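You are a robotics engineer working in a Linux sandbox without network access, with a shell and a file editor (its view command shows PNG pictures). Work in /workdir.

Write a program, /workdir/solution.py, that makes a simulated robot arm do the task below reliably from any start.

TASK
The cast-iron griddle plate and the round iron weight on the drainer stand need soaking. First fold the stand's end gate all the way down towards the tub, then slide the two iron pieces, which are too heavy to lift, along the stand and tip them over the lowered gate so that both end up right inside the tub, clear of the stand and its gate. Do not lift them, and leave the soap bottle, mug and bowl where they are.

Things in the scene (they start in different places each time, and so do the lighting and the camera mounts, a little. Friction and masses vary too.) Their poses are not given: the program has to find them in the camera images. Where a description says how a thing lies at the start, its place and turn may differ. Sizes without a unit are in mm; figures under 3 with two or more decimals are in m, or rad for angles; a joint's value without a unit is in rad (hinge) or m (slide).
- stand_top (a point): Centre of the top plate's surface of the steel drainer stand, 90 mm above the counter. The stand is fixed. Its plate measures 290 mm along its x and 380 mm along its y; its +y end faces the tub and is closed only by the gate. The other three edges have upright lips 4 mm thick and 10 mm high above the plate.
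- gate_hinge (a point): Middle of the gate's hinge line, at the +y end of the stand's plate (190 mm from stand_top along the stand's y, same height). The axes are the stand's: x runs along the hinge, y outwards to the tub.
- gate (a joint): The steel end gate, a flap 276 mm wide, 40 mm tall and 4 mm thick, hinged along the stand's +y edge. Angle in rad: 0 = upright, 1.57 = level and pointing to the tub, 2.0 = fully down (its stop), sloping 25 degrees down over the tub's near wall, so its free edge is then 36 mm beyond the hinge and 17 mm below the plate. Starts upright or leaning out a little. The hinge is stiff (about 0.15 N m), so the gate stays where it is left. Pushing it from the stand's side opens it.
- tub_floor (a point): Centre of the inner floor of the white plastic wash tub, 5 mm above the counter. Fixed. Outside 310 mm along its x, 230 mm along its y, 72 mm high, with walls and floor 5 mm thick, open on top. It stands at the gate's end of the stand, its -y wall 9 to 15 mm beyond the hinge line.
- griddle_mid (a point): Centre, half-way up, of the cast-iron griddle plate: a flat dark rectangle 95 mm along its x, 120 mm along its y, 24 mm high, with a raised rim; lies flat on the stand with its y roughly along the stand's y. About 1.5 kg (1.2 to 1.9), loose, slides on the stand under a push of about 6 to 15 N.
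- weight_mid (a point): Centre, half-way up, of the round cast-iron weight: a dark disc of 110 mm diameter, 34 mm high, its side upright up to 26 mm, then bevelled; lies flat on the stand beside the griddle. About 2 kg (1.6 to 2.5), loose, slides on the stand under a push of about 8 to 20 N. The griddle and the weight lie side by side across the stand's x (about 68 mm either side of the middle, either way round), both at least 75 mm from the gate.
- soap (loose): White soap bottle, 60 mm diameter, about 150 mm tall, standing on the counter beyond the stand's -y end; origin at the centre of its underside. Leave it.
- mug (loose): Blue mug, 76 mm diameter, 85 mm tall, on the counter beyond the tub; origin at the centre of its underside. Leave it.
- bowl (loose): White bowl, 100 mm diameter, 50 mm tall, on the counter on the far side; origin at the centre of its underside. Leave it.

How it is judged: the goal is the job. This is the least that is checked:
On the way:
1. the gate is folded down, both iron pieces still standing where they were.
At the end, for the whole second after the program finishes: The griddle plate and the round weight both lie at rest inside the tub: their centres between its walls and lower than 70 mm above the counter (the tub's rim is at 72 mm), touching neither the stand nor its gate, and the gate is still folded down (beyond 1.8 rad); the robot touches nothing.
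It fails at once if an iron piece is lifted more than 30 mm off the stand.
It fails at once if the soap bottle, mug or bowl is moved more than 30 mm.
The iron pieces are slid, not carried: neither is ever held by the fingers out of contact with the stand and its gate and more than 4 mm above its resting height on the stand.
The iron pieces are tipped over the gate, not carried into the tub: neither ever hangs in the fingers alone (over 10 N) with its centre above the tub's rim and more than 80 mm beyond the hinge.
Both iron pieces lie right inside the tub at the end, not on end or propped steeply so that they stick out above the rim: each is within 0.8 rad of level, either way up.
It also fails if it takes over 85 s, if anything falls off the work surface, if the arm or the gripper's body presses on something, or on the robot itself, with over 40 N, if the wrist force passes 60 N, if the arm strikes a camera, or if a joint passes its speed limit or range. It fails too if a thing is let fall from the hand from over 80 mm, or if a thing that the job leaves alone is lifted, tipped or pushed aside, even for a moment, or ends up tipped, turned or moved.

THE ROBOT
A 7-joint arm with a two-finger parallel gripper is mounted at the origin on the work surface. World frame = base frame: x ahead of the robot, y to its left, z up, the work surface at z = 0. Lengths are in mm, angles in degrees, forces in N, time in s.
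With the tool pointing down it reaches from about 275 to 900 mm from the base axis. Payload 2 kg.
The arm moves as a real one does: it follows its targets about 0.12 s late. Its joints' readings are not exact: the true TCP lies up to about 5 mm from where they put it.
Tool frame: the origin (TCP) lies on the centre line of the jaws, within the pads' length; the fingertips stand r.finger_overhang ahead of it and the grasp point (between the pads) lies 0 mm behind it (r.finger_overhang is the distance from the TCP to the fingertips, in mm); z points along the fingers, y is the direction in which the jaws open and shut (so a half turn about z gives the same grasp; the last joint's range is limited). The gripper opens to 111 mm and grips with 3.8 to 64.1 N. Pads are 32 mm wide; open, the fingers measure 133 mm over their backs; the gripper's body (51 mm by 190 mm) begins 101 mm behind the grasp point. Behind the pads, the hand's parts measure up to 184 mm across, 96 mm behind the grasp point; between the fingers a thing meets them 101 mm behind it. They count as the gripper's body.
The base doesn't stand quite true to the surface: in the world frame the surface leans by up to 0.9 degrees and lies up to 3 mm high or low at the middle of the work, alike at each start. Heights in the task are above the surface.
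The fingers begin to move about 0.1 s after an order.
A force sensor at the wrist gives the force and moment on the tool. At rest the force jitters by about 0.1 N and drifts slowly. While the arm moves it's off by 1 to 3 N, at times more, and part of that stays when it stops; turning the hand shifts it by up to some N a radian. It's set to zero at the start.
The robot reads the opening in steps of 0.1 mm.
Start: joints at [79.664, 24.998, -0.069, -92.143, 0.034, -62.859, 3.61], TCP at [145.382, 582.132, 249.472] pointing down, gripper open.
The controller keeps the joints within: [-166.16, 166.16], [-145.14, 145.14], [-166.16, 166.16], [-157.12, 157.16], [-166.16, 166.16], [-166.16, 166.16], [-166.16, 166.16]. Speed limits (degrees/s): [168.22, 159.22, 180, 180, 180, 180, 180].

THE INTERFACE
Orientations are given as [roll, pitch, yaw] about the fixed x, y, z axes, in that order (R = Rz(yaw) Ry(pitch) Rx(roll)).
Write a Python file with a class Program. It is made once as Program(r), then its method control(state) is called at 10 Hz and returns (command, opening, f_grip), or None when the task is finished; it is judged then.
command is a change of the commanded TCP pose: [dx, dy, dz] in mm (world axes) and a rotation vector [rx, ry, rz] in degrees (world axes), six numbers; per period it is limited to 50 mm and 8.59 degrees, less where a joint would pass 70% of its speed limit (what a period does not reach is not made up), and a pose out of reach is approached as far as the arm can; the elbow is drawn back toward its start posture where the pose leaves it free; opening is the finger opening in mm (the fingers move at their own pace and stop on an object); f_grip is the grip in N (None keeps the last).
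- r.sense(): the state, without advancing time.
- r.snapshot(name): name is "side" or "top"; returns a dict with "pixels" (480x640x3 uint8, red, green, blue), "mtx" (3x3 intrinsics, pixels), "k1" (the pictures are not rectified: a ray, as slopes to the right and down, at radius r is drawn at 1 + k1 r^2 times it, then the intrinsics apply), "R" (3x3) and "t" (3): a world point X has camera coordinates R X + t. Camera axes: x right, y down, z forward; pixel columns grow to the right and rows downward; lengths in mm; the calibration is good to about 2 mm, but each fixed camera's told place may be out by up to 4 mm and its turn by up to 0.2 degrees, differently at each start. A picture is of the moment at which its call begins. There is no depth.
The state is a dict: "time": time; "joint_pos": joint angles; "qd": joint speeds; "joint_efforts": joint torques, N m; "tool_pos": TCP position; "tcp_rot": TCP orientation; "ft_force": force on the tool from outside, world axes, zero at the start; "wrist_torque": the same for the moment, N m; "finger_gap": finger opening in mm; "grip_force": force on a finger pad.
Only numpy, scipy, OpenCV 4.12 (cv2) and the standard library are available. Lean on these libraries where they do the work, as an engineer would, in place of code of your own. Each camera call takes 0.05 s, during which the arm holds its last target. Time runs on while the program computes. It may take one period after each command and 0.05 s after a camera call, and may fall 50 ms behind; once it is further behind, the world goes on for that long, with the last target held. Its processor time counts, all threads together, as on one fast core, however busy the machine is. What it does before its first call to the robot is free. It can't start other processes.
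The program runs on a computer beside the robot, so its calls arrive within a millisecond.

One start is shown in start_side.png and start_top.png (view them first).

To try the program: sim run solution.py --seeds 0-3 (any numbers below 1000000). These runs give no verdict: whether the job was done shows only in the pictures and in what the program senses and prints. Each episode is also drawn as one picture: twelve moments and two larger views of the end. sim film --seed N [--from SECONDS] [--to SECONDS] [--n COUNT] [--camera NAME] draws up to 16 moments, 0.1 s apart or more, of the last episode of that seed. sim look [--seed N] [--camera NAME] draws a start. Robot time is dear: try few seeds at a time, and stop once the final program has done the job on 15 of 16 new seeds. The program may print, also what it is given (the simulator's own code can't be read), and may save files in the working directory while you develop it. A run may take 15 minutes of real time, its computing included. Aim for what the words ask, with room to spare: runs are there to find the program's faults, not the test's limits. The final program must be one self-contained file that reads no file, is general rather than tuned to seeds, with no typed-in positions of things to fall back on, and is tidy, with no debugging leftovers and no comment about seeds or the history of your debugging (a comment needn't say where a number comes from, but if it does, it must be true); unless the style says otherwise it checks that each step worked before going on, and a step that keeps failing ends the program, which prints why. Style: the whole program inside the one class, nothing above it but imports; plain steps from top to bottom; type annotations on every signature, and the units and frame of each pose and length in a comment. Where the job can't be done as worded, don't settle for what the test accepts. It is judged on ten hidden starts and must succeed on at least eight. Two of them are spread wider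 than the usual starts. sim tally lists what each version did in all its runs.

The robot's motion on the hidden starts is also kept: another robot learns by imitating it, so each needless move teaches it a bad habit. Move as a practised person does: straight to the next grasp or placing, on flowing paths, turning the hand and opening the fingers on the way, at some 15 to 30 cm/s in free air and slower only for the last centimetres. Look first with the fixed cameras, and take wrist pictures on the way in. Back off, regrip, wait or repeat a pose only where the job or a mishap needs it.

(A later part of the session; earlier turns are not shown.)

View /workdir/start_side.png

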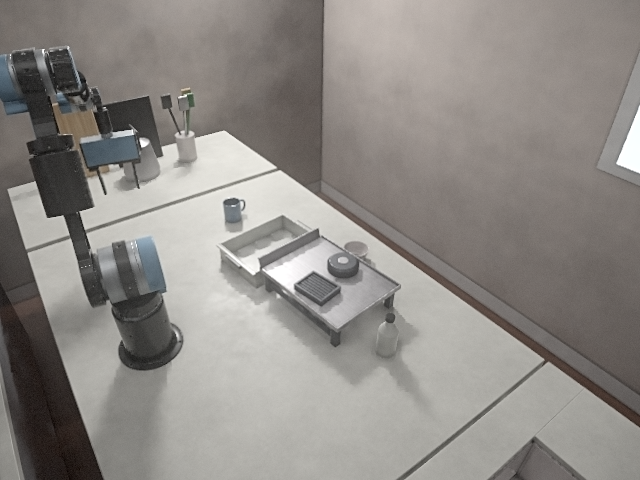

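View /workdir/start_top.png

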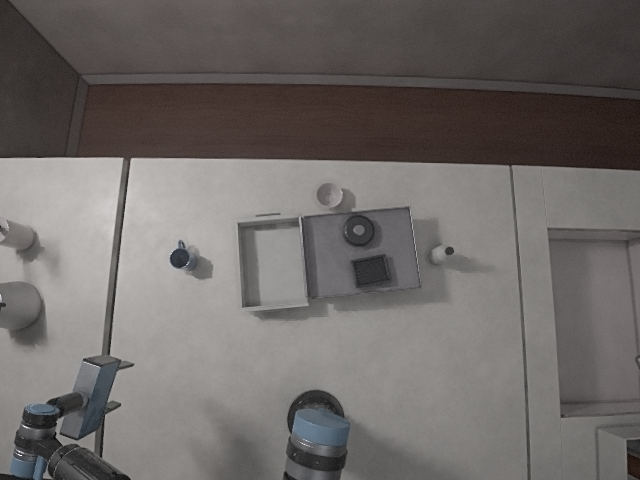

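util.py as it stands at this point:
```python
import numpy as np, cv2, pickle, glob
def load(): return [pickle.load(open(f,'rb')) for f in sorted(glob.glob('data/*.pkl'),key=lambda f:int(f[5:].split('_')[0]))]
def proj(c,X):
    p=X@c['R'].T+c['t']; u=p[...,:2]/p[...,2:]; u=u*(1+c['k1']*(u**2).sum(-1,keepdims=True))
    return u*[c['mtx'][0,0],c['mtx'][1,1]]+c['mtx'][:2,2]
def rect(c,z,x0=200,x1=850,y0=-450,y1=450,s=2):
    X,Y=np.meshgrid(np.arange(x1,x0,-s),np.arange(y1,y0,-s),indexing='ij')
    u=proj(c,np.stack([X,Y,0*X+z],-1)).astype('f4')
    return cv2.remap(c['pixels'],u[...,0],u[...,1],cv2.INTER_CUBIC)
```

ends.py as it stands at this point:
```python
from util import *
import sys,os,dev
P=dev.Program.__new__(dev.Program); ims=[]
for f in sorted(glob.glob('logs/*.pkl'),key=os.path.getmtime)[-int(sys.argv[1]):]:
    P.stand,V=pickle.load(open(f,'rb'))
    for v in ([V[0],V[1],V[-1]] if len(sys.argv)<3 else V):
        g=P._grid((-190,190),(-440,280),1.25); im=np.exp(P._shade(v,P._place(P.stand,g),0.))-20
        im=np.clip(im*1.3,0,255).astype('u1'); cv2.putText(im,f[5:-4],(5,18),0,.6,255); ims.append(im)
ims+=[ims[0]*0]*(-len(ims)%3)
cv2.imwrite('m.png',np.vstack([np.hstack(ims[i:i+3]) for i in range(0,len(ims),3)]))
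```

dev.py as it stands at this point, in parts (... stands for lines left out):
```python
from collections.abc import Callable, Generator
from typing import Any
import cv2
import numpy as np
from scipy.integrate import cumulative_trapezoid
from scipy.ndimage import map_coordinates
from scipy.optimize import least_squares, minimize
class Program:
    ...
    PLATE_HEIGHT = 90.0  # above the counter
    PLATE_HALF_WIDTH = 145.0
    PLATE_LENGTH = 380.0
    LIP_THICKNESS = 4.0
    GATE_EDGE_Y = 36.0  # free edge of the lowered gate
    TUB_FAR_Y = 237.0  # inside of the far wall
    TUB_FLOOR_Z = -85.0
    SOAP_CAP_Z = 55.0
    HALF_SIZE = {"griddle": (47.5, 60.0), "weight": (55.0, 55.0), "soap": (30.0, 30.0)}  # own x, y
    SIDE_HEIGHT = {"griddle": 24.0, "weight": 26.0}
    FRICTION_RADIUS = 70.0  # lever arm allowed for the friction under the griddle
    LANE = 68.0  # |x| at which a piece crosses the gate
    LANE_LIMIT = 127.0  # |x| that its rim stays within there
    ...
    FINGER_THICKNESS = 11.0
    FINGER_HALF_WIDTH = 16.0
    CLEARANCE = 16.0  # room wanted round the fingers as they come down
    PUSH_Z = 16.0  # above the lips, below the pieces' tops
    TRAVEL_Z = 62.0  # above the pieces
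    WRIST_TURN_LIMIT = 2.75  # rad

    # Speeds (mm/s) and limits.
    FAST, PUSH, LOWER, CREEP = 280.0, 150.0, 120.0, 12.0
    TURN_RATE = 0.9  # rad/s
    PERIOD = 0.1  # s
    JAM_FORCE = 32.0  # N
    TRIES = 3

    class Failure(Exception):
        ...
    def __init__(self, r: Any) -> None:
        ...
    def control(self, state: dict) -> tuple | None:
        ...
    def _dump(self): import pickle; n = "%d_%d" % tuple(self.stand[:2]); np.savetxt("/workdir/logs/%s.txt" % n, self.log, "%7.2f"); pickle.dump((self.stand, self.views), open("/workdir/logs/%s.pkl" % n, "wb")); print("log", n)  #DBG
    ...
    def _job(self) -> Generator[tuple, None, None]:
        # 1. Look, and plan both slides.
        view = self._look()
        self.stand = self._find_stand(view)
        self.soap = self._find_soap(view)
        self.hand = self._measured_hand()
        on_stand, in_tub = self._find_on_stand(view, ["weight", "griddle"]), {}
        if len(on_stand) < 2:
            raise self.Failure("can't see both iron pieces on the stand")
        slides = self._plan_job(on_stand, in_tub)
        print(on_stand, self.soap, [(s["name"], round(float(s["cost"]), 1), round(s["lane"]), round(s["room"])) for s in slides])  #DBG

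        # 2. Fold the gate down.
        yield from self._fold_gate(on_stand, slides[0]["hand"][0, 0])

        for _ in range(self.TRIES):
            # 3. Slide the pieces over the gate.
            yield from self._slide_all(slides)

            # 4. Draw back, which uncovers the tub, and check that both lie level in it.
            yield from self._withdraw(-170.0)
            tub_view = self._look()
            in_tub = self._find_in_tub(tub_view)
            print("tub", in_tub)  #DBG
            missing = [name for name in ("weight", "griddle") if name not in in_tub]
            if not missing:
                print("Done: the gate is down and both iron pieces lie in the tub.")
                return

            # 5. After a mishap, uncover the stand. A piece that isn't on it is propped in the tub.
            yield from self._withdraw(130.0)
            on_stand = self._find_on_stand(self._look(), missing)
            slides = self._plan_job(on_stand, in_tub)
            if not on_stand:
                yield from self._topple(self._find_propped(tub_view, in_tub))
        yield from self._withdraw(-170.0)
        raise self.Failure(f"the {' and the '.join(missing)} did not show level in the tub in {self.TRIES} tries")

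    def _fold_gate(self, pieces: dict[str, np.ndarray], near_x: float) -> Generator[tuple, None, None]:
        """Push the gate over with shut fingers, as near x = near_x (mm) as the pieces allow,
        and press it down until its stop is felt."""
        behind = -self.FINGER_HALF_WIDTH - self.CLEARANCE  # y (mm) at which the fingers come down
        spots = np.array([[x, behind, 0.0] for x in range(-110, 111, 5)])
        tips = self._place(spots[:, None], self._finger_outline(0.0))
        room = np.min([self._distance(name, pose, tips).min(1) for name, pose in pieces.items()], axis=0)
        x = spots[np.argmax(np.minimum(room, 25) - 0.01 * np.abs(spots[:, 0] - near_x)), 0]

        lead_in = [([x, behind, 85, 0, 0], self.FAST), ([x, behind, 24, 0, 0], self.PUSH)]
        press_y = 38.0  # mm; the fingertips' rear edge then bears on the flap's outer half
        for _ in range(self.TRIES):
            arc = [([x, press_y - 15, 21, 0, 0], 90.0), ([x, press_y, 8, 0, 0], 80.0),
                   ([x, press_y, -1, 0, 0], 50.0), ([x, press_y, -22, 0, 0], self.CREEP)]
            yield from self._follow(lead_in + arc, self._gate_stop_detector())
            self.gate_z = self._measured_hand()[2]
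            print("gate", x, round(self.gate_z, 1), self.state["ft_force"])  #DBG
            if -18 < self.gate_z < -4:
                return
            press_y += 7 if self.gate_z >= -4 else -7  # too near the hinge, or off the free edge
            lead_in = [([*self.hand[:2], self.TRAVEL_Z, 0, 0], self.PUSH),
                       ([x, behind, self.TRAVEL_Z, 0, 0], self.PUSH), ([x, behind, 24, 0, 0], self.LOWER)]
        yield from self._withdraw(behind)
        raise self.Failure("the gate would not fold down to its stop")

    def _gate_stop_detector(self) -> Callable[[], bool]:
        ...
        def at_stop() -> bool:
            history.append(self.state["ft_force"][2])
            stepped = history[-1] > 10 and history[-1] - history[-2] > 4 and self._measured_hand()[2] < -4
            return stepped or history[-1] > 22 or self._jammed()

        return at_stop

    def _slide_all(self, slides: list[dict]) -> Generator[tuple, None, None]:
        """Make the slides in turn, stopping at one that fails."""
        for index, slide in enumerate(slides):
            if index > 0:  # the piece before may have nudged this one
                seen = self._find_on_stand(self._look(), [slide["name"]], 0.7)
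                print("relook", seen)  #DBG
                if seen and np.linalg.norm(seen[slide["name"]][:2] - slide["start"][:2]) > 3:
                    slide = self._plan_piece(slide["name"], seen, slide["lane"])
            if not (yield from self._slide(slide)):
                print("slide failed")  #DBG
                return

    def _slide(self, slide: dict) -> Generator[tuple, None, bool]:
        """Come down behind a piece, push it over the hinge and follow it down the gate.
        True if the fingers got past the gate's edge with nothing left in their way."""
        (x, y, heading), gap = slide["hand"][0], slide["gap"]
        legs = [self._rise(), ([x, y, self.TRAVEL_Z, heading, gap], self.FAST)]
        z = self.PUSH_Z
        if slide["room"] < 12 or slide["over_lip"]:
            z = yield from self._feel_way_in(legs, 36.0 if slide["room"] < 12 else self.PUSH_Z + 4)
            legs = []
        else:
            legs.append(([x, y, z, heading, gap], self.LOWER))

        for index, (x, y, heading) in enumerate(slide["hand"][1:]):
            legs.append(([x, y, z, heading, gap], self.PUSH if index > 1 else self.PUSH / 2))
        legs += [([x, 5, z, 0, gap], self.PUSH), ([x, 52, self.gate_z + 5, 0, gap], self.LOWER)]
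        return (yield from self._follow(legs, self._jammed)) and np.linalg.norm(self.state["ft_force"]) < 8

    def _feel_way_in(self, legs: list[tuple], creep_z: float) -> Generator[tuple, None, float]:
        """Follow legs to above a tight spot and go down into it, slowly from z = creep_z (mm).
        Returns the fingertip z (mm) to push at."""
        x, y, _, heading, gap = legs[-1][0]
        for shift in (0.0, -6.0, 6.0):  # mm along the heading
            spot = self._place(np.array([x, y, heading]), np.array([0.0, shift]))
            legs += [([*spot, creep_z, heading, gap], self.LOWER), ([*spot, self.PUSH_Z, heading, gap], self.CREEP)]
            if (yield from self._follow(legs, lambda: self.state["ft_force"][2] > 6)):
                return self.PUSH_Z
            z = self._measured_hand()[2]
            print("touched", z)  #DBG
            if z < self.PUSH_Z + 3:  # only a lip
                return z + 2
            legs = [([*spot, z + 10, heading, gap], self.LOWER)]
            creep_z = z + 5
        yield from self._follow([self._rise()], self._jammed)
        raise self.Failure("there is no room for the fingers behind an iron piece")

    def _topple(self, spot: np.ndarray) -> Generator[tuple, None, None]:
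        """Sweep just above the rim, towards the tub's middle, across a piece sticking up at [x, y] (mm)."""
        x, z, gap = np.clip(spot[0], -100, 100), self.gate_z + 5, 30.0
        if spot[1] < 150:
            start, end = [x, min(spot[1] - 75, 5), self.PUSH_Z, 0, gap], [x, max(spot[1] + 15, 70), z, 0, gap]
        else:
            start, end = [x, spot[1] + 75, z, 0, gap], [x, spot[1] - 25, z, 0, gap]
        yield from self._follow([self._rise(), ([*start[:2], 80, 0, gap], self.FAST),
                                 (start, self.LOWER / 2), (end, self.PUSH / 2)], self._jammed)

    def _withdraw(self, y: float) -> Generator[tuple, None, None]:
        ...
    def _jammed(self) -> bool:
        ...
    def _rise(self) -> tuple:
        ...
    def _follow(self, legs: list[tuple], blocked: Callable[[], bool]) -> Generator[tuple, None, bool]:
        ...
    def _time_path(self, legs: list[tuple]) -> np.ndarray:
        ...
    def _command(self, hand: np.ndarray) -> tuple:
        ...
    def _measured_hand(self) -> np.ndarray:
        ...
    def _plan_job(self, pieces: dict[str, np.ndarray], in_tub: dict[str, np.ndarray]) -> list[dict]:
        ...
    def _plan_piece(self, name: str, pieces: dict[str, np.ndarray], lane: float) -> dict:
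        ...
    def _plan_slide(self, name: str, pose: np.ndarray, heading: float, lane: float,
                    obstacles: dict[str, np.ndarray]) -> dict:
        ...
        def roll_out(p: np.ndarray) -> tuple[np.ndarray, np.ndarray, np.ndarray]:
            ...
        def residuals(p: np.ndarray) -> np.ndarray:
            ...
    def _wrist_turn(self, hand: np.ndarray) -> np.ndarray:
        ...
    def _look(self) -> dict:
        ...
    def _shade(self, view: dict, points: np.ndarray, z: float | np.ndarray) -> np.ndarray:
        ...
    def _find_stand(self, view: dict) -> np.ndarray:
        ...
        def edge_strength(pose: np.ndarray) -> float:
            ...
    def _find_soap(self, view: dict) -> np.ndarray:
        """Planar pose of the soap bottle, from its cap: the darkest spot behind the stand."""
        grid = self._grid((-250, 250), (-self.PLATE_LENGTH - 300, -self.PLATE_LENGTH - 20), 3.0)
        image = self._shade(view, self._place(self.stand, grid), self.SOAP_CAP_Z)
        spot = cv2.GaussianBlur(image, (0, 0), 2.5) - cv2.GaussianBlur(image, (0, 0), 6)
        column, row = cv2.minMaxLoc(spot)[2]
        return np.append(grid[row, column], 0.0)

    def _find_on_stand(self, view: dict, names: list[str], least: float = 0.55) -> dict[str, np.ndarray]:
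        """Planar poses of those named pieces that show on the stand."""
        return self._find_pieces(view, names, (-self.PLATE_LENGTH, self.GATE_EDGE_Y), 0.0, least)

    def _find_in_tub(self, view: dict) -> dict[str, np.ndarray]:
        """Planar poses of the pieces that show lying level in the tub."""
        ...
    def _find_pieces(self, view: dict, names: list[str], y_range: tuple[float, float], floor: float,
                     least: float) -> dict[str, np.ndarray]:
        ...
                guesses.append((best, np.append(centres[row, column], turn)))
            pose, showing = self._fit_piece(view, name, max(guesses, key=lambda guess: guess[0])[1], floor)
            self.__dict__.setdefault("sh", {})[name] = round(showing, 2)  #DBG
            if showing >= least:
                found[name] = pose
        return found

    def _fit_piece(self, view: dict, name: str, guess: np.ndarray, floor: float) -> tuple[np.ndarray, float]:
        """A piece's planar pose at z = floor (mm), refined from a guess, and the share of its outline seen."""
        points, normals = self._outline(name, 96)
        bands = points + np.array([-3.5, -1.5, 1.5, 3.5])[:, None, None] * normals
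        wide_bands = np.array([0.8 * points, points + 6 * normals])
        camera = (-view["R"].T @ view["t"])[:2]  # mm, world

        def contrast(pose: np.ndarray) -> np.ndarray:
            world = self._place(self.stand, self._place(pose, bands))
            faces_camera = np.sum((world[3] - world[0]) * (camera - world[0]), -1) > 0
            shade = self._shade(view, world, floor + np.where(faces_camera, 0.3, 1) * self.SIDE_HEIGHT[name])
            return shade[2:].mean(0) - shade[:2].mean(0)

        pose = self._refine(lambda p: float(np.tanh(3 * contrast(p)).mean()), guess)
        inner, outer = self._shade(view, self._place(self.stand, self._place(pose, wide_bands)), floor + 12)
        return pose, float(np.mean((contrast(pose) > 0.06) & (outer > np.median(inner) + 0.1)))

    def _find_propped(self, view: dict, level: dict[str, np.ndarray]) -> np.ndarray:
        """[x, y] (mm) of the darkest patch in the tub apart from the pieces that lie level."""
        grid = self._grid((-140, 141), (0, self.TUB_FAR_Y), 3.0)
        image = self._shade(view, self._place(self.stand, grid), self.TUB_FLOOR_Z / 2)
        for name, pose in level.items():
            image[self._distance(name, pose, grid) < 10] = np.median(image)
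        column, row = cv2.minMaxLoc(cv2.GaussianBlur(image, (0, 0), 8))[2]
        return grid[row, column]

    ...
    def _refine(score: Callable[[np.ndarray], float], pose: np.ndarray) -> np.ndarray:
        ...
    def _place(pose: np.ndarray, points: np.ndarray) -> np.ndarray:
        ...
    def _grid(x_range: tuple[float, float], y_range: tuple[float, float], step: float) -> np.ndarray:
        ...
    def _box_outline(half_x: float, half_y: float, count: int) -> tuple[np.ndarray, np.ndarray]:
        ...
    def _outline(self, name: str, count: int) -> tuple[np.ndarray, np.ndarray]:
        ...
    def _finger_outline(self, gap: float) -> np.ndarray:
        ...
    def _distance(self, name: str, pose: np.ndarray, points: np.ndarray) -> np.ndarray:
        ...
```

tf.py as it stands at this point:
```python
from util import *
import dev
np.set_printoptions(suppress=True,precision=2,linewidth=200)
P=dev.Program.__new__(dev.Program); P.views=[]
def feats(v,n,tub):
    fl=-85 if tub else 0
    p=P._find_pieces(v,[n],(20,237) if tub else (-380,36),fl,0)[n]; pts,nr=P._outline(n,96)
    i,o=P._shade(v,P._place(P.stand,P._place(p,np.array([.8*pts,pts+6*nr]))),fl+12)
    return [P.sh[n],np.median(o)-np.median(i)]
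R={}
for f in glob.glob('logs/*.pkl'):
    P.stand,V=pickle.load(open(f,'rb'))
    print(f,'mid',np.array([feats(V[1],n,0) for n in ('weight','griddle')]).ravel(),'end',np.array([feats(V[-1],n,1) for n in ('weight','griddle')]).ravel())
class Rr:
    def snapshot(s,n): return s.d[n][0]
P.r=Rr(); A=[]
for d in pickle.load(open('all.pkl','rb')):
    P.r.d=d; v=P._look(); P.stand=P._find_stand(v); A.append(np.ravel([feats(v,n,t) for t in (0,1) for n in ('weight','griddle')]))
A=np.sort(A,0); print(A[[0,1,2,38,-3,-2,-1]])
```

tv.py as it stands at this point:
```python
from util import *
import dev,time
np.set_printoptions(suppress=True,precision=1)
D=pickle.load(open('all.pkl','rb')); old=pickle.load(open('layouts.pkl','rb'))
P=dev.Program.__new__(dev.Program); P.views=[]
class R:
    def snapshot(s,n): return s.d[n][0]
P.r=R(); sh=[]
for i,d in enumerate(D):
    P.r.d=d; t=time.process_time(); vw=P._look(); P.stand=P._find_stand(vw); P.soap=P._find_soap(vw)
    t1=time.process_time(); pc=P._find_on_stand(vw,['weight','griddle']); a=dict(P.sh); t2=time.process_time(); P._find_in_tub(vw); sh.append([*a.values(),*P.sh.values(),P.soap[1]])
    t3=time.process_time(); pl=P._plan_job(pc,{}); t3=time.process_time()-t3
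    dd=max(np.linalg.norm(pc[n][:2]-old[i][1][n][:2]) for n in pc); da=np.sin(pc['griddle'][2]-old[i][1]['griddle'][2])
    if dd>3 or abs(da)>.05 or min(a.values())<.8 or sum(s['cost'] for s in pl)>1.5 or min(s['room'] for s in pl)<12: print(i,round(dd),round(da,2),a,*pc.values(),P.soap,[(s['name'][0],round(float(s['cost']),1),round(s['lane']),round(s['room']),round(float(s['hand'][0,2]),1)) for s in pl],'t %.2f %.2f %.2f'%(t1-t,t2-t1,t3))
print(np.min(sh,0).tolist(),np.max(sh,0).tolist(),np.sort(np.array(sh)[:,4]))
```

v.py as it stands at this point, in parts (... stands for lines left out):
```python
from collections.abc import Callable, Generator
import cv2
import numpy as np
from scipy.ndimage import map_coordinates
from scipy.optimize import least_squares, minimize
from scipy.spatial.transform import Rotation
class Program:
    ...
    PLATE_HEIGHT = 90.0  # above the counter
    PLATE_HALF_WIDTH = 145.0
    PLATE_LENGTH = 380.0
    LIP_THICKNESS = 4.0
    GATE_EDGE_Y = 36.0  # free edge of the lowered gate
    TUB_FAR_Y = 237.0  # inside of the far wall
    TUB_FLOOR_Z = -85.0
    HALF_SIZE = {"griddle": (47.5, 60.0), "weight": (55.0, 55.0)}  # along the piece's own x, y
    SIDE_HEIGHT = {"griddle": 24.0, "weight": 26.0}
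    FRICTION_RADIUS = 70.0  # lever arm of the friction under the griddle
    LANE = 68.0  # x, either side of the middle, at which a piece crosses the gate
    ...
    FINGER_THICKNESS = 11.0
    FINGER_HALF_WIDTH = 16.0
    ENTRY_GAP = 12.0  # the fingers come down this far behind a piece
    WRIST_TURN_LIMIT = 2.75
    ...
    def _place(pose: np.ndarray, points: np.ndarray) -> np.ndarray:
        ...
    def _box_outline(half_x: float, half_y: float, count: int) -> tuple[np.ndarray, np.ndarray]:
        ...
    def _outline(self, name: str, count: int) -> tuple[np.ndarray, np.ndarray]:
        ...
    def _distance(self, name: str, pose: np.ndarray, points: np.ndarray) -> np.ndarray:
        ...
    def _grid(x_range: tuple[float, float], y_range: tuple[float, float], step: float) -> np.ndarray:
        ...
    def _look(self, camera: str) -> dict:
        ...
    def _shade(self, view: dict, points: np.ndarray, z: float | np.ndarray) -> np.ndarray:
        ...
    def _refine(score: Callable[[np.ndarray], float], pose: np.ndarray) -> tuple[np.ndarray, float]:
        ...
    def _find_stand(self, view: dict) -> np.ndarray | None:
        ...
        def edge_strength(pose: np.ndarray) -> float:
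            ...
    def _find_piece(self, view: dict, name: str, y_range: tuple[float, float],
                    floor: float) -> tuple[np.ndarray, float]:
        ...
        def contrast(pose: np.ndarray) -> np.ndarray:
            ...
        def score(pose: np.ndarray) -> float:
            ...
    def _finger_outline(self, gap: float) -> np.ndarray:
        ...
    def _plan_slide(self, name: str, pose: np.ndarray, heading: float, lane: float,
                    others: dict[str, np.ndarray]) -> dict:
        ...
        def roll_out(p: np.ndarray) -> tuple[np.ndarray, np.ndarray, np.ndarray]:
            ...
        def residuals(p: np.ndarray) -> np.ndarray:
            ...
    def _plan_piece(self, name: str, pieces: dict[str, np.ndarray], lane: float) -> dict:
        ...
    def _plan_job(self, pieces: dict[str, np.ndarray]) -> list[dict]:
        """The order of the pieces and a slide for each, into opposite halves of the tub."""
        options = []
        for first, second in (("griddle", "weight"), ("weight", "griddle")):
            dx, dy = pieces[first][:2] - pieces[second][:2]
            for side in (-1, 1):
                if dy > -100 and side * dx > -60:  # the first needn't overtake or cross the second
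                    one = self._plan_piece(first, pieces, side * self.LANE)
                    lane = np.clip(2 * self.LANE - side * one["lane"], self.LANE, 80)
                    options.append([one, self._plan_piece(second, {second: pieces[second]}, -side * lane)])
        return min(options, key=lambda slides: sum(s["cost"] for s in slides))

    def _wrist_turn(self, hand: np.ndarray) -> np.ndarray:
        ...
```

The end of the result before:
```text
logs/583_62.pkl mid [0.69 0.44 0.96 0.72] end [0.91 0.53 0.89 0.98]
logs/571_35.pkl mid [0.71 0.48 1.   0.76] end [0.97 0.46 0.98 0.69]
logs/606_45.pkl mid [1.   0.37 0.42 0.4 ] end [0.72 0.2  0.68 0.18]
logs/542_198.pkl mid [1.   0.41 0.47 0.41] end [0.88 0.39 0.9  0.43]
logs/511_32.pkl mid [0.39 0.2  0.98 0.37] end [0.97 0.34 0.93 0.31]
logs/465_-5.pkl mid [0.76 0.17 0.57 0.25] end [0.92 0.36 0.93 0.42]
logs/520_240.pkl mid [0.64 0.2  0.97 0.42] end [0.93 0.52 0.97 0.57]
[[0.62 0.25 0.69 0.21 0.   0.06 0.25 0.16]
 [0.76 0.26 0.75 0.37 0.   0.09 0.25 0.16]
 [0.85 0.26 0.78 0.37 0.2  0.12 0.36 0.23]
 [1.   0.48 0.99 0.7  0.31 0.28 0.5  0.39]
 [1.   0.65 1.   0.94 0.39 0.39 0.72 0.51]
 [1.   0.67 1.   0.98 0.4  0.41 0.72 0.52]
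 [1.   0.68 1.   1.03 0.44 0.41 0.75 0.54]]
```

```bash
cd /workdir; python3 - <<'E'
s=open('dev.py').read()
def rep(a,b):
    global s
    assert a in s,a
    s=s.replace(a,b)
def between(a,b,new):
    global s
    i=s.index(a); j=s.index(b,i); s=s[:i]+new+s[j:]
between("        inner, outer = ","\n    def _find_propped","        return pose, float(np.mean(contrast(pose) > 0.06))\n")
rep("        wide_bands = np.array([0.8 * points, points + 6 * normals])\n","")
between("    def _find_on_stand","    def _fit_piece",'''    def _find_on_stand(self, view: dict) -> dict[str, np.ndarray]:
        """Planar poses of the pieces that show on the stand."""
        return self._find_pieces(view, (-self.PLATE_LENGTH, 15.0), 0.0)

    def _find_in_tub(self, view: dict) -> dict[str, np.ndarray]:
        """Planar poses of the pieces that show lying level in the tub."""
        return self._find_pieces(view, (20.0, self.TUB_FAR_Y), self.TUB_FLOOR_Z)

    def _find_pieces(self, view: dict, y_range: tuple[float, float], floor: float) -> dict[str, np.ndarray]:
        """Planar poses of the pieces that lie level at z = floor within y_range (mm)."""
        step = 3.0  # mm per cell
        patch = self._grid((-87, 88), (-87, 88), step)
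        grid = self._grid((-186, 187), (y_range[0] - 36, y_range[1] + 40), step)
        centres = grid[:1 - len(patch), :1 - len(patch)] - patch[0, 0]
        view = dict(view, shade=cv2.morphologyEx(view["shade"], cv2.MORPH_OPEN, np.ones((3, 3))))  # no glints
        slopes = np.dstack(np.gradient(self._shade(view, self._place(self.stand, grid), floor + 12)))
        slopes /= np.linalg.norm(slopes, axis=-1, keepdims=True) + 0.06  # faint and strong edges count alike
        slopes[(np.abs(grid[..., 0]) > 139) | (grid[..., 1] < y_range[0] + 6) | (grid[..., 1] > y_range[1])] = 0

        turns = {"weight": np.zeros(1), "griddle": np.radians(np.arange(-90, 90, 6))}
        matches = {name: [] for name in turns}
        for name in turns:
            for turn in turns[name]:
                outside = np.tanh(self._distance(name, np.array([0.0, 0.0, turn]), patch) / 4)
                template = np.dstack(np.gradient(outside)).astype(np.float32)
                matches[name].append(cv2.matchTemplate(slopes, template, cv2.TM_CCORR))

        found, free = {}, np.ones(centres.shape[:2], bool)
        while matches:  # the clearer piece first, so that the other can't be fitted to it
            fits = {}
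            for name, match in matches.items():
                turn, row, column = np.unravel_index(np.argmax(match * free), np.shape(match))
                fits[name] = self._fit_piece(view, name, np.append(centres[row, column], turns[name][turn]), floor)
            name = max(fits, key=lambda candidate: fits[candidate][1])
            pose, showing = fits[name]
            self.__dict__.setdefault("sh", []).append((name[0], round(showing, 2)))  #DBG
            if showing < 0.6:
                break
            found[name] = pose
            free &= self._distance(name, pose, centres) > 15
            del matches[name]
        return found

''')
rep('''refined from a guess, and the share of its outline seen."""''','''refined from a guess,
        and the share of its outline that shows as a dark-to-light edge."""''')
rep('self._find_on_stand(view, ["weight", "griddle"]), {}','self._find_on_stand(view), {}')
rep('''            tub_view = self._look()
''','''            tub_view = dict(view, shade=self._look()["shade"] - view["shade"])  # only what has changed
''')
rep('''            on_stand = self._find_on_stand(self._look(), missing)
''','''            on_stand = {name: pose for name, pose in self._find_on_stand(self._look()).items() if name in missing}
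''')
between("    def _slide_all","    def _slide(",'''    def _slide_all(self, slides: list[dict]) -> Generator[tuple, None, None]:
        """Make the slides in turn, stopping at one that jams or leaves its piece on the stand."""
        for index, slide in enumerate(slides):
            if index > 0:
                name, seen = slide["name"], self._find_on_stand(self._look())
                print("relook", seen, self.sh)  #DBG
                if slides[index - 1]["name"] in seen:
                    return
                if name in seen and np.linalg.norm(seen[name][:2] - slide["start"][:2]) > 8:  # it was nudged
                    slide = self._plan_piece(name, seen, slide["lane"])
            if not (yield from self._slide(slide)):
                print("slide failed")  #DBG
                return

''')
rep('print("tub", in_tub)','print("tub", in_tub, self.sh[-2:])')
open('dev.py','w').write(s)
E
cat > tf.py <<'E'
from util import *
import dev,time
np.set_printoptions(suppress=True,precision=2,linewidth=200)
P=dev.Program.__new__(dev.Program); P.views=[]
for f in glob.glob('logs/*.pkl'):
    P.stand,V=pickle.load(open(f,'rb')); P.sh=[]; t=time.process_time()
    P._find_on_stand(V[1]); t=time.process_time()-t; P.sh.append('|'); r=P._find_in_tub(dict(V[0],shade=V[-1]['shade']-V[0]['shade'])); print(f,P.sh,*r.values(),round(t,2))
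class Rr:
    def snapshot(s,n): return s.d[n][s.k]
P.r=Rr(); A=[]; B=[]; old=pickle.load(open('layouts.pkl','rb'))
for i,d in enumerate(pickle.load(open('all.pkl','rb'))):
    P.r.d=d; P.r.k=0; v=P._look(); P.stand=P._find_stand(v); P.sh=[]; pc=P._find_on_stand(v); A.append(P.sh[-1][1])
    dd=max(np.linalg.norm(pc[n][:2]-old[i][1][n][:2]) for n in pc)
    if dd>3 or len(pc)<2 or abs(np.sin(pc['griddle'][2]-old[i][1]['griddle'][2]))>.05: print(i,dd,pc)
    if i<16: P.r.k=1; P._find_in_tub(dict(v,shade=P._look()['shade']-v['shade'])); B.append(P.sh[-1][1])
print(np.sort(A)[:10],max(B))
E
OMP_NUM_THREADS=1 python3 tf.py
```

```text
logs/583_62.pkl [('g', 0.96), ('w', 0.16), '|', ('w', 0.95), ('g', 0.89)] [-63.59 129.12   0.  ] [ 60.06 110.99  -1.4 ] 0.1
logs/571_35.pkl [('g', 1.0), ('w', 0.21), '|', ('w', 1.0), ('g', 0.98)] [-66.16 134.65   0.03] [ 63.69 126.71  -1.39] 0.1
logs/606_45.pkl [('w', 1.0), ('g', 0.35), '|', ('w', 0.96), ('g', 0.89)] [-72.1  127.76   0.05] [ 42.26 113.14  -1.43] 0.1
logs/542_198.pkl [('w', 1.0), ('g', 0.29), '|', ('w', 0.93), ('g', 0.91)] [ 66.97 146.52  -0.02] [-51.06 116.56   1.43] 0.09
logs/511_32.pkl [('g', 0.98), ('w', 0.28), '|', ('w', 1.0), ('g', 0.93)] [ 61.02 128.71   0.04] [-58.27 132.29   0.29] 0.09
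logs/465_-5.pkl [('w', 0.84), ('g', 0.33), '|', ('w', 1.0), ('g', 0.97)] [-70.7  126.18   0.01] [ 58.46 119.89   1.31] 0.09
logs/520_240.pkl [('g', 0.97), ('w', 0.28), '|', ('g', 0.99), ('w', 0.94)] [ 64.58 117.33  -1.39] [-69.97 133.65   0.02] 0.1
60 139.41017008120434 {'griddle': array([ 44.61, -86.05,  -1.36]), 'weight': array([  73.06, -214.81,    0.01])}
[0.75 0.78 0.82 0.84 0.86 0.88 0.89 0.9  0.91 0.91] 0.0
```

```bash
cd /workdir; python3 - <<'E'
s=open('dev.py').read()
def rep(s,a,b):
    assert a in s,a
    return s.replace(a,b)
s=rep(s,'''        """Planar poses of the pieces that show lying level in the tub."""
        return self._find_pieces(view, (20.0, self.TUB_FAR_Y), self.TUB_FLOOR_Z)
''','''        """Planar poses of the pieces that show lying level in the tub, clear of the gate."""
        found = self._find_pieces(view, (20.0, self.TUB_FAR_Y), self.TUB_FLOOR_Z)
        return {name: pose for name, pose in found.items()
                if self._place(pose, self._outline(name, 20)[0])[:, 1].min() > self.GATE_EDGE_Y}
''')
s=rep(s,'lambda: self.state["ft_force"][2] > 6','lambda: self.hand[2] < 40 and self.state["ft_force"][2] > 6')
open('dev.py','w').write(s)
# A: gate press off the edge, then first slide abandoned half way
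a=rep(s,"press_y = 38.0","press_y = 56.0")
a=rep(a,"        return (yield from self._follow(legs, self._jammed)) and","        if not hasattr(self,'once'): self.once=1; legs=legs[:-8]; yield from self._follow(legs,self._jammed); return False\n        return (yield from self._follow(legs, self._jammed)) and")
open('fa.py','w').write(a)
# B: tight entry lands on the piece
b=rep(s,"        # 2. Fold","        slides[0]['hand'][0,1]+=11\n        # 2. Fold"); open('fb.py','w').write(b)
# C: both into nearly the same lane
c=rep(s,"-side * lane)","side * 30)"); open('fc.py','w').write(c)
E
sim run fa.py --seeds 3-3 >oa.txt & sim run fb.py --seeds 148-148 >ob.txt & sim run fc.py --seeds 4-4 > oc.txt; wait; cat oa.txt ob.txt oc.txt; python3 ends.py 3 all
```

View /workdir/m.png

```text
seed 3: ran (27.57 s, 0.22 s of it while the program computed)
  peaks (forces smoothed over 0.04 s; joint_speed as a share of its limit): {'wrist_N': 20.76, 'joint_speed': 0.22}
  printed:
    {'weight': array([ -68.59, -236.21,   -0.02]), 'griddle': array([  68.29, -192.06,    0.01])} [  17. -602.    0.] [('griddle', 0.0, 68, 16), ('weight', 0.0, -68, 14)]
    gate 70.0 -21.4 [-0.31  2.51  2.17]
    gate 70.0 -14.4 [-4.59 -1.13 19.9 ]
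    slide failed
    tub {} [('g', 0.99), ('g', 0.25)]
    relook {'weight': array([ -68.61, -236.34,    0.03])} [('w', 1.0), ('g', 0.99), ('g', 0.25), ('w', 1.0), ('g', 0.99), ('w', 1.0), ('g', 0.32)]
    tub {'weight': array([-68.04, 138.02,   0.01]), 'griddle': array([ 60.63, 130.59,  -0.17])} [('w', 1.0), ('g', 0.98)]
    Done: the gate is down and both iron pieces lie in the tub.
    log 563_132
seed 3 drawn, picture: /workdir/pics/film_29_3.png
1 run
seed 148: ran (19.47 s, 0.52 s of it while the program computed)
  peaks (forces smoothed over 0.04 s; joint_speed as a share of its limit): {'wrist_N': 41.14, 'joint_speed': 0.32}
  printed:
    {'griddle': array([ 43.85, -83.64,  -1.36]), 'weight': array([  72.91, -214.31,    0.  ])} [  89. -470.    0.] [('griddle', 8.8, 62, 7), ('weight', 0.3, -72, 14)]
    gate -65.0 -9.2 [-2.9  -0.69 40.85]
    relook {'weight': array([  72.76, -214.18,   -0.  ])} [('g', 0.92), ('w', 0.85), ('w', 0.85), ('g', 0.34)]
    tub {'weight': array([-68.72, 132.27,   0.01]), 'griddle': array([ 57.48, 117.98,   1.43])} [('w', 1.0), ('g', 0.9)]
    Done: the gate is down and both iron pieces lie in the tub.
    log 465_-5
seed 148 drawn, picture: /workdir/pics/film_28_148.png
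1 run
seed 4: ran (17.86 s, 0.21 s of it while the program computed)
  peaks (forces smoothed over 0.04 s; joint_speed as a share of its limit): {'wrist_N': 23.6, 'joint_speed': 0.22}
  printed:
    {'griddle': array([ -66.07, -194.12,   -0.01]), 'weight': array([  69.06, -166.12,    0.03])} [  47. -518.    0.] [('weight', 0.0, 68, 14), ('griddle', 0.8, 28, 16)]
    gate 70.0 -9.4 [-3.07 -1.58 22.67]
    relook {'griddle': array([ -65.75, -194.08,   -0.02])} [('g', 0.99), ('w', 0.97), ('g', 0.99), ('w', 0.16)]
    tub {'weight': array([ 95.59, 150.93,  -0.01]), 'griddle': array([-30.38, 122.26,  -0.34])} [('w', 1.0), ('g', 0.95)]
    Done: the gate is down and both iron pieces lie in the tub.
    log 561_31
seed 4 drawn, picture: /workdir/pics/film_30_4.png
1 run
```

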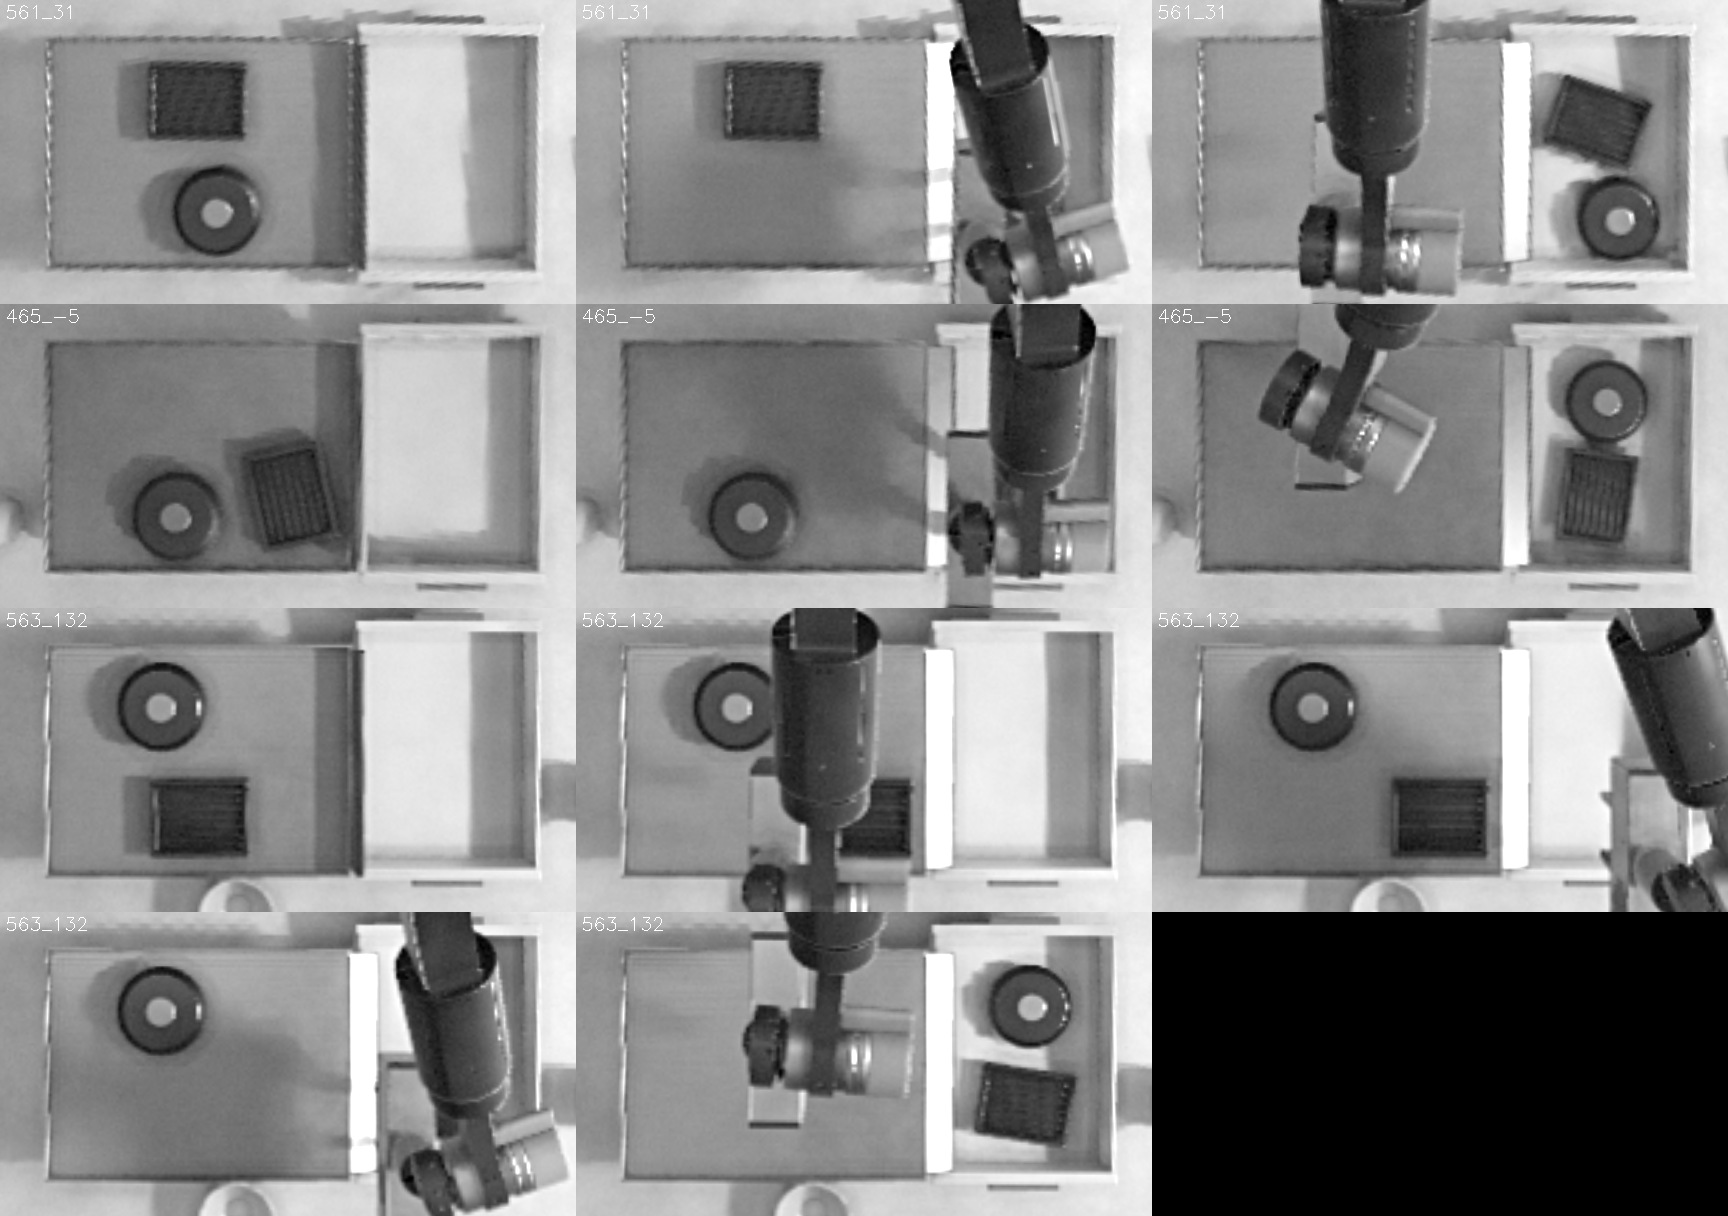

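```bash
cd /workdir; sh lg 465_-5 4.2 5.4; python3 - <<'E'
s=open('dev.py').read()
def rep(s,a,b):
    assert a in s,a
    return s.replace(a,b)
s=rep(s,"120.0, 12.0","120.0, 9.0")
s=rep(s,"[x, press_y, -1, 0, 0]","[x, press_y, -3, 0, 0]")
s=rep(s,'self._fold_gate(on_stand, slides[0]["hand"][0, 0])','self._fold_gate(on_stand)')
s=rep(s,', near_x: float)',')')
s=rep(s,'as near x = near_x (mm) as the pieces allow','as near its middle as the pieces allow')
s=rep(s,'np.abs(spots[:, 0] - near_x)','np.abs(spots[:, 0])')
open('dev.py','w').write(s)
b=rep(s,"        # 2. Fold","        slides[0]['hand'][0,1]+=16\n        # 2. Fold")
b=rep(b,"            missing = [","            if _==0: in_tub.pop('griddle')\n            missing = [")
b=rep(b,"        x, z, gap = np.clip","        print('topple',spot)\n        x, z, gap = np.clip")
open('fb.py','w').write(b)
E
sim run fb.py --seeds 148-148
```

```text
4.3 | -65 30 14.9 | -64 21 20.4 h0.00 g0 | 1 -5 2
4.4 | -65 34 9.9 | -64 29 17.4 h0.00 g0 | 1 -3 3
4.5 | -65 37 4.9 | -64 34 12.2 h0.00 g0 | 1 -4 2
4.6 | -65 38 1.0 | -64 37 6.5 h0.00 g0 | 2 -5 2
4.7 | -65 38 -1.7 | -64 38 1.9 h0.00 g0 | 2 -5 4
4.8 | -65 38 -3.2 | -64 38 -0.9 h0.00 g0 | 2 -4 7
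4.9 | -65 38 -4.4 | -64 38 -2.6 h-0.00 g0 | 2 -5 8
5.0 | -65 38 -5.6 | -64 38 -3.8 h-0.00 g0 | 1 -6 8
5.1 | -65 38 -6.8 | -64 38 -4.9 h-0.00 g0 | 1 -5 7
5.2 | -65 38 -8.0 | -65 38 -6.1 h-0.00 g0 | 1 -5 8
5.3 | -65 38 -9.2 | -64 38 -7.3 h-0.00 g0 | 1 -4 8
5.4 | -65 38 -10.4 | -65 38 -8.5 h-0.00 g0 | 1 -4 10
seed 148: ran (27.07 s, 0.52 s of it while the program computed)
  peaks (forces smoothed over 0.04 s; joint_speed as a share of its limit): {'wrist_N': 28.29, 'joint_speed': 0.32}
  printed:
    {'griddle': array([ 43.85, -83.64,  -1.36]), 'weight': array([  72.91, -214.31,    0.  ])} [  89. -470.    0.] [('griddle', 8.8, 62, 7), ('weight', 0.3, -72, 14)]
    gate -65.0 -8.9 [-1.12 -1.65 28.73]
    relook {'weight': array([  72.34, -214.22,    0.01])} [('g', 0.92), ('w', 0.85), ('w', 0.89), ('g', 0.33)]
    tub {'weight': array([-71.38, 137.89,  -0.01]), 'griddle': array([ 56.73, 124.27,   1.26])} [('w', 1.0), ('g', 0.99)]
    topple [ 40. 126.]
    tub {'weight': array([-71.47, 137.82,  -0.  ]), 'griddle': array([ 56.46, 124.54,   1.26])} [('w', 1.0), ('g', 0.98)]
    Done: the gate is down and both iron pieces lie in the tub.
    log 465_-5
seed 148 drawn, picture: /workdir/pics/film_31_148.png
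1 run
```

```bash
cd /workdir; sh lg 465_-5 7.6 11; python3 - <<'E'
import numpy as np,glob
for f in glob.glob('logs/*.txt'):
    L=np.loadtxt(f); i=np.argmax((L[:,12]<-5)&(L[:,8]<30)); fast=(L[:,8]>45)|((L[:,8]>20)&(L[:,7]<-150)); print(f,'gate contact y',L[i-1,7],L[i,7],'free Fz max',L[fast,13].max(),'push max',np.linalg.norm(L[L[:,0]>7,11:],axis=1).max().round())
E
```

```text
7.7 | 59 -138 29.5 | 59 -137 31.1 h0.22 g84 | 2 -1 1
7.8 | 59 -138 28.6 | 59 -137 30.0 h0.22 g84 | 2 -1 0
7.9 | 59 -138 27.7 | 59 -138 29.1 h0.22 g84 | 2 -1 -0
8.0 | 59 -138 26.8 | 59 -138 28.2 h0.22 g84 | 1 -1 1
8.1 | 59 -138 25.9 | 59 -138 27.2 h0.21 g84 | 1 -1 0
8.2 | 59 -138 25.0 | 59 -138 26.4 h0.22 g84 | 1 -1 1
8.3 | 59 -138 24.1 | 59 -138 25.5 h0.22 g84 | 1 -1 1
8.4 | 59 -138 23.2 | 59 -138 24.6 h0.22 g84 | 2 -1 1
8.5 | 59 -138 22.3 | 59 -138 23.6 h0.22 g84 | 2 -1 0
8.6 | 59 -138 21.4 | 59 -138 22.8 h0.22 g84 | 2 -1 1
8.7 | 59 -138 20.5 | 59 -138 21.9 h0.21 g84 | 1 -2 0
8.8 | 59 -138 19.6 | 59 -138 20.9 h0.21 g84 | 2 -0 1
8.9 | 59 -138 18.7 | 59 -138 20.1 h0.22 g84 | 2 -1 1
9.0 | 59 -138 17.8 | 59 -138 19.1 h0.21 g84 | 1 -1 0
9.1 | 59 -138 17.0 | 59 -137 18.2 h0.22 g84 | 1 -1 0
9.2 | 59 -138 16.4 | 59 -138 17.4 h0.22 g84 | 2 -1 0
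9.3 | 59 -138 16.1 | 59 -138 16.8 h0.21 g84 | 2 -0 0
9.4 | 59 -138 16.0 | 59 -137 16.4 h0.22 g84 | 2 -0 0
9.5 | 59 -139 16.0 | 59 -138 16.3 h0.22 g84 | 2 -0 0
9.6 | 58 -140 16.0 | 59 -138 16.2 h0.21 g84 | 2 -1 -0
9.7 | 56 -138 16.0 | 58 -139 15.7 h0.21 g84 | 3 -1 1
9.8 | 53 -129 16.0 | 56 -138 15.2 h0.18 g84 | 2 -4 3
9.9 | 52 -116 16.0 | 52 -133 15.3 h0.13 g84 | 2 -3 0
10.0 | 53 -101 16.0 | 51 -120 15.3 h0.08 g84 | 1 -3 -3
10.1 | 55 -86 16.0 | 51 -105 15.4 h0.04 g84 | 1 -3 -1
10.2 | 59 -72 16.0 | 54 -90 15.4 h0.01 g84 | 0 -3 -3
10.3 | 61 -57 16.0 | 57 -75 15.4 h-0.01 g84 | 1 -4 -1
10.4 | 61 -42 16.0 | 60 -61 15.5 h-0.01 g84 | 1 -4 2
10.5 | 61 -27 16.0 | 61 -46 16.0 h-0.01 g84 | 2 -3 3
10.6 | 61 -12 15.8 | 61 -29 16.0 h-0.01 g84 | 1 -2 1
10.7 | 61 1 14.4 | 61 -14 15.8 h-0.00 g84 | 2 -1 1
10.8 | 61 14 11.6 | 62 0 14.9 h-0.00 g84 | 1 -1 1
10.9 | 61 25 7.3 | 62 13 13.2 h0.00 g84 | 0 -1 1
11.0 | 61 36 2.6 | 62 24 9.3 h0.00 g84 | -0 -1 1
logs/465_-5.txt gate contact y -22.34 -13.29 free Fz max 3.19 push max 11.0
logs/520_240.txt gate contact y -23.64 -16.44 free Fz max 2.57 push max 10.0
logs/583_62.txt gate contact y -11.93 -5.39 free Fz max 4.06 push max 7.0
logs/563_132.txt gate contact y -15.78 -7.21 free Fz max 2.4 push max 20.0
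logs/571_35.txt gate contact y -12.42 -5.96 free Fz max 2.52 push max 6.0
logs/606_45.txt gate contact y -23.58 -16.56 free Fz max 2.51 push max 7.0
logs/542_198.txt gate contact y -10.83 -4.94 free Fz max 2.79 push max 7.0
logs/561_31.txt gate contact y -13.9 -4.91 free Fz max 1.86 push max 12.0
logs/511_32.txt gate contact y -10.92 -4.25 free Fz max 1.97 push max 7.0
```

```bash
cd /workdir; sed -i 's/legs, 36.0 if/legs, 32.0 if/' dev.py; sed "s/        # 2. Fold/        slides[0]['hand'][0,1]+=20\n        # 2. Fold/" dev.py > fb.py; sim run fb.py --seeds 148-148; grep -v '#DBG' dev.py > solution.py; grep -n 'print\|DBG\|self\.sh\b' solution.py; awk 'length>120' solution.py; sed -n 45,215p solution.py
```

```text
seed 148: ran (20.77 s, 0.52 s of it while the program computed)
  peaks (forces smoothed over 0.04 s; joint_speed as a share of its limit): {'wrist_N': 28.29, 'joint_speed': 0.32}
  printed:
    {'griddle': array([ 43.85, -83.64,  -1.36]), 'weight': array([  72.91, -214.31,    0.  ])} [  89. -470.    0.] [('griddle', 8.8, 62, 7), ('weight', 0.3, -72, 14)]
    gate -65.0 -8.9 [-1.12 -1.65 28.73]
    touched 25.01121493951723
    relook {'weight': array([  72.71, -214.44,    0.01])} [('g', 0.92), ('w', 0.85), ('w', 0.86), ('g', 0.38)]
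    tub {'weight': array([-70.75, 126.03,  -0.01]), 'griddle': array([ 55.66, 121.18,   1.26])} [('w', 1.0), ('g', 0.9)]
    Done: the gate is down and both iron pieces lie in the tub.
    log 465_-5
seed 148 drawn, picture: /workdir/pics/film_32_148.png
1 run
70:            print(f"Stopped: {failure}.")
99:                print("Done: the gate is down and both iron pieces lie in the tub.")

    # Speeds (mm/s) and limits.
    FAST, PUSH, LOWER, CREEP = 280.0, 150.0, 120.0, 9.0
    TURN_RATE = 0.9  # rad/s
    PERIOD = 0.1  # s
    JAM_FORCE = 32.0  # N
    TRIES = 3

    class Failure(Exception):
        """A step that can't be done; the message says why."""

    def __init__(self, r: Any) -> None:
        self.r = r
        self.state = r.sense()
        self.stand = np.zeros(3)  # the stand frame, as a world planar pose
        self.hand = np.zeros(5)  # the hand pose last commanded
        self.gate_z = 0.0  # fingertip z (mm) at which the gate met its stop
        self.soap = np.zeros(3)  # planar pose of the soap bottle
        self.steps = self._job()

    def control(self, state: dict) -> tuple | None:
        self.state = state
        try:
            return next(self.steps, None)
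        except self.Failure as failure:
            print(f"Stopped: {failure}.")
            return None

    # ------------------------------------------------------------------ the job

    def _job(self) -> Generator[tuple, None, None]:
        # 1. Look, and plan both slides.
        view = self._look()
        self.stand = self._find_stand(view)
        self.soap = self._find_soap(view)
        self.hand = self._measured_hand()
        on_stand, in_tub = self._find_on_stand(view), {}
        if len(on_stand) < 2:
            raise self.Failure("can't see both iron pieces on the stand")
        slides = self._plan_job(on_stand, in_tub)

        # 2. Fold the gate down.
        yield from self._fold_gate(on_stand)

        for _ in range(self.TRIES):
            # 3. Slide the pieces over the gate.
            yield from self._slide_all(slides)

            # 4. Draw back, which uncovers the tub, and check that both lie level in it.
            yield from self._withdraw(-170.0)
            tub_view = dict(view, shade=self._look()["shade"] - view["shade"])  # only what has changed
            in_tub = self._find_in_tub(tub_view)
            missing = [name for name in ("weight", "griddle") if name not in in_tub]
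            if not missing:
                print("Done: the gate is down and both iron pieces lie in the tub.")
                return

            # 5. After a mishap, uncover the stand. A piece that isn't on it is propped in the tub.
            yield from self._withdraw(130.0)
            on_stand = {name: pose for name, pose in self._find_on_stand(self._look()).items() if name in missing}
            slides = self._plan_job(on_stand, in_tub)
            if not on_stand:
                yield from self._topple(self._find_propped(tub_view, in_tub))
        yield from self._withdraw(-170.0)
        raise self.Failure(f"the {' and the '.join(missing)} did not show level in the tub in {self.TRIES} tries")

    def _fold_gate(self, pieces: dict[str, np.ndarray]) -> Generator[tuple, None, None]:
        """Push the gate over with shut fingers, as near its middle as the pieces allow,
        and press it down until its stop is felt."""
        behind = -self.FINGER_HALF_WIDTH - self.CLEARANCE  # y (mm) at which the fingers come down
        spots = np.array([[x, behind, 0.0] for x in range(-110, 111, 5)])
        tips = self._place(spots[:, None], self._finger_outline(0.0))
        room = np.min([self._distance(name, pose, tips).min(1) for name, pose in pieces.items()], axis=0)
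        x = spots[np.argmax(np.minimum(room, 25) - 0.01 * np.abs(spots[:, 0])), 0]

        lead_in = [([x, behind, 85, 0, 0], self.FAST), ([x, behind, 24, 0, 0], self.PUSH)]
        press_y = 38.0  # mm; the fingertips' rear edge then bears on the flap's outer half
        for _ in range(self.TRIES):
            arc = [([x, press_y - 15, 21, 0, 0], 90.0), ([x, press_y, 8, 0, 0], 80.0),
                   ([x, press_y, -3, 0, 0], 50.0), ([x, press_y, -22, 0, 0], self.CREEP)]
            yield from self._follow(lead_in + arc, self._gate_stop_detector())
            self.gate_z = self._measured_hand()[2]
            if -18 < self.gate_z < -4:
                return
            press_y += 7 if self.gate_z >= -4 else -7  # too near the hinge, or off the free edge
            lead_in = [([*self.hand[:2], self.TRAVEL_Z, 0, 0], self.PUSH),
                       ([x, behind, self.TRAVEL_Z, 0, 0], self.PUSH), ([x, behind, 24, 0, 0], self.LOWER)]
        yield from self._withdraw(behind)
        raise self.Failure("the gate would not fold down to its stop")

    def _gate_stop_detector(self) -> Callable[[], bool]:
        """A test, made once a period, for the step in force (N) as the gate meets its stop."""
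        history = [0.0]

        def at_stop() -> bool:
            history.append(self.state["ft_force"][2])
            stepped = history[-1] > 10 and history[-1] - history[-2] > 4 and self._measured_hand()[2] < -4
            return stepped or history[-1] > 22 or self._jammed()

        return at_stop

    def _slide_all(self, slides: list[dict]) -> Generator[tuple, None, None]:
        """Make the slides in turn, stopping at one that jams or leaves its piece on the stand."""
        for index, slide in enumerate(slides):
            if index > 0:
                name, seen = slide["name"], self._find_on_stand(self._look())
                if slides[index - 1]["name"] in seen:
                    return
                if name in seen and np.linalg.norm(seen[name][:2] - slide["start"][:2]) > 8:  # it was nudged
                    slide = self._plan_piece(name, seen, slide["lane"])
            if not (yield from self._slide(slide)):
                return

    def _slide(self, slide: dict) -> Generator[tuple, None, bool]:
        """Come down behind a piece, push it over the hinge and follow it down the gate.
        True if the fingers got past the gate's edge with nothing left in their way."""
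        (x, y, heading), gap = slide["hand"][0], slide["gap"]
        legs = [self._rise(), ([x, y, self.TRAVEL_Z, heading, gap], self.FAST)]
        z = self.PUSH_Z
        if slide["room"] < 12 or slide["over_lip"]:
            z = yield from self._feel_way_in(legs, 32.0 if slide["room"] < 12 else self.PUSH_Z + 4)
            legs = []
        else:
            legs.append(([x, y, z, heading, gap], self.LOWER))

        for index, (x, y, heading) in enumerate(slide["hand"][1:]):
            legs.append(([x, y, z, heading, gap], self.PUSH if index > 1 else self.PUSH / 2))
        legs += [([x, 5, z, 0, gap], self.PUSH), ([x, 52, self.gate_z + 5, 0, gap], self.LOWER)]
        return (yield from self._follow(legs, self._jammed)) and np.linalg.norm(self.state["ft_force"]) < 8

    def _feel_way_in(self, legs: list[tuple], creep_z: float) -> Generator[tuple, None, float]:
        """Follow legs to above a tight spot and go down into it, slowly from z = creep_z (mm).
        Returns the fingertip z (mm) to push at."""
        x, y, _, heading, gap = legs[-1][0]
        for shift in (0.0, -6.0, 6.0):  # mm along the heading
            spot = self._place(np.array([x, y, heading]), np.array([0.0, shift]))
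            legs += [([*spot, creep_z, heading, gap], self.LOWER), ([*spot, self.PUSH_Z, heading, gap], self.CREEP)]
            if (yield from self._follow(legs, lambda: self.hand[2] < 40 and self.state["ft_force"][2] > 6)):
                return self.PUSH_Z
            z = self._measured_hand()[2]
            if z < self.PUSH_Z + 3:  # only a lip
                return z + 2
            legs = [([*spot, z + 10, heading, gap], self.LOWER)]
            creep_z = z + 5
        yield from self._follow([self._rise()], self._jammed)
        raise self.Failure("there is no room for the fingers behind an iron piece")

    def _topple(self, spot: np.ndarray) -> Generator[tuple, None, None]:
        """Sweep just above the rim, towards the tub's middle, across a piece sticking up at [x, y] (mm)."""
        x, z, gap = np.clip(spot[0], -100, 100), self.gate_z + 5, 30.0
        if spot[1] < 150:
            start, end = [x, min(spot[1] - 75, 5), self.PUSH_Z, 0, gap], [x, max(spot[1] + 15, 70), z, 0, gap]
        else:
            start, end = [x, spot[1] + 75, z, 0, gap], [x, spot[1] - 25, z, 0, gap]
        yield from self._follow([self._rise(), ([*start[:2], 80, 0, gap], self.FAST),
                                 (start, self.LOWER / 2), (end, self.PUSH / 2)], self._jammed)

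    def _withdraw(self, y: float) -> Generator[tuple, None, None]:
        """Raise the hand clear of everything and take it along the stand to y (mm)."""
        yield from self._follow([self._rise(), ([self.hand[0], y, 80, 0, self.hand[4]], self.FAST)], self._jammed)

    # ------------------------------------------------------------------ moving

    def _jammed(self) -> bool:
        return bool(np.linalg.norm(self.state["ft_force"]) > self.JAM_FORCE)

    def _rise(self) -> tuple:
        """The leg straight up to travelling height."""
        return [*self.hand[:2], max(self.hand[2], self.TRAVEL_Z), *self.hand[3:]], self.FAST

    def _follow(self, legs: list[tuple], blocked: Callable[[], bool]) -> Generator[tuple, None, bool]:
```

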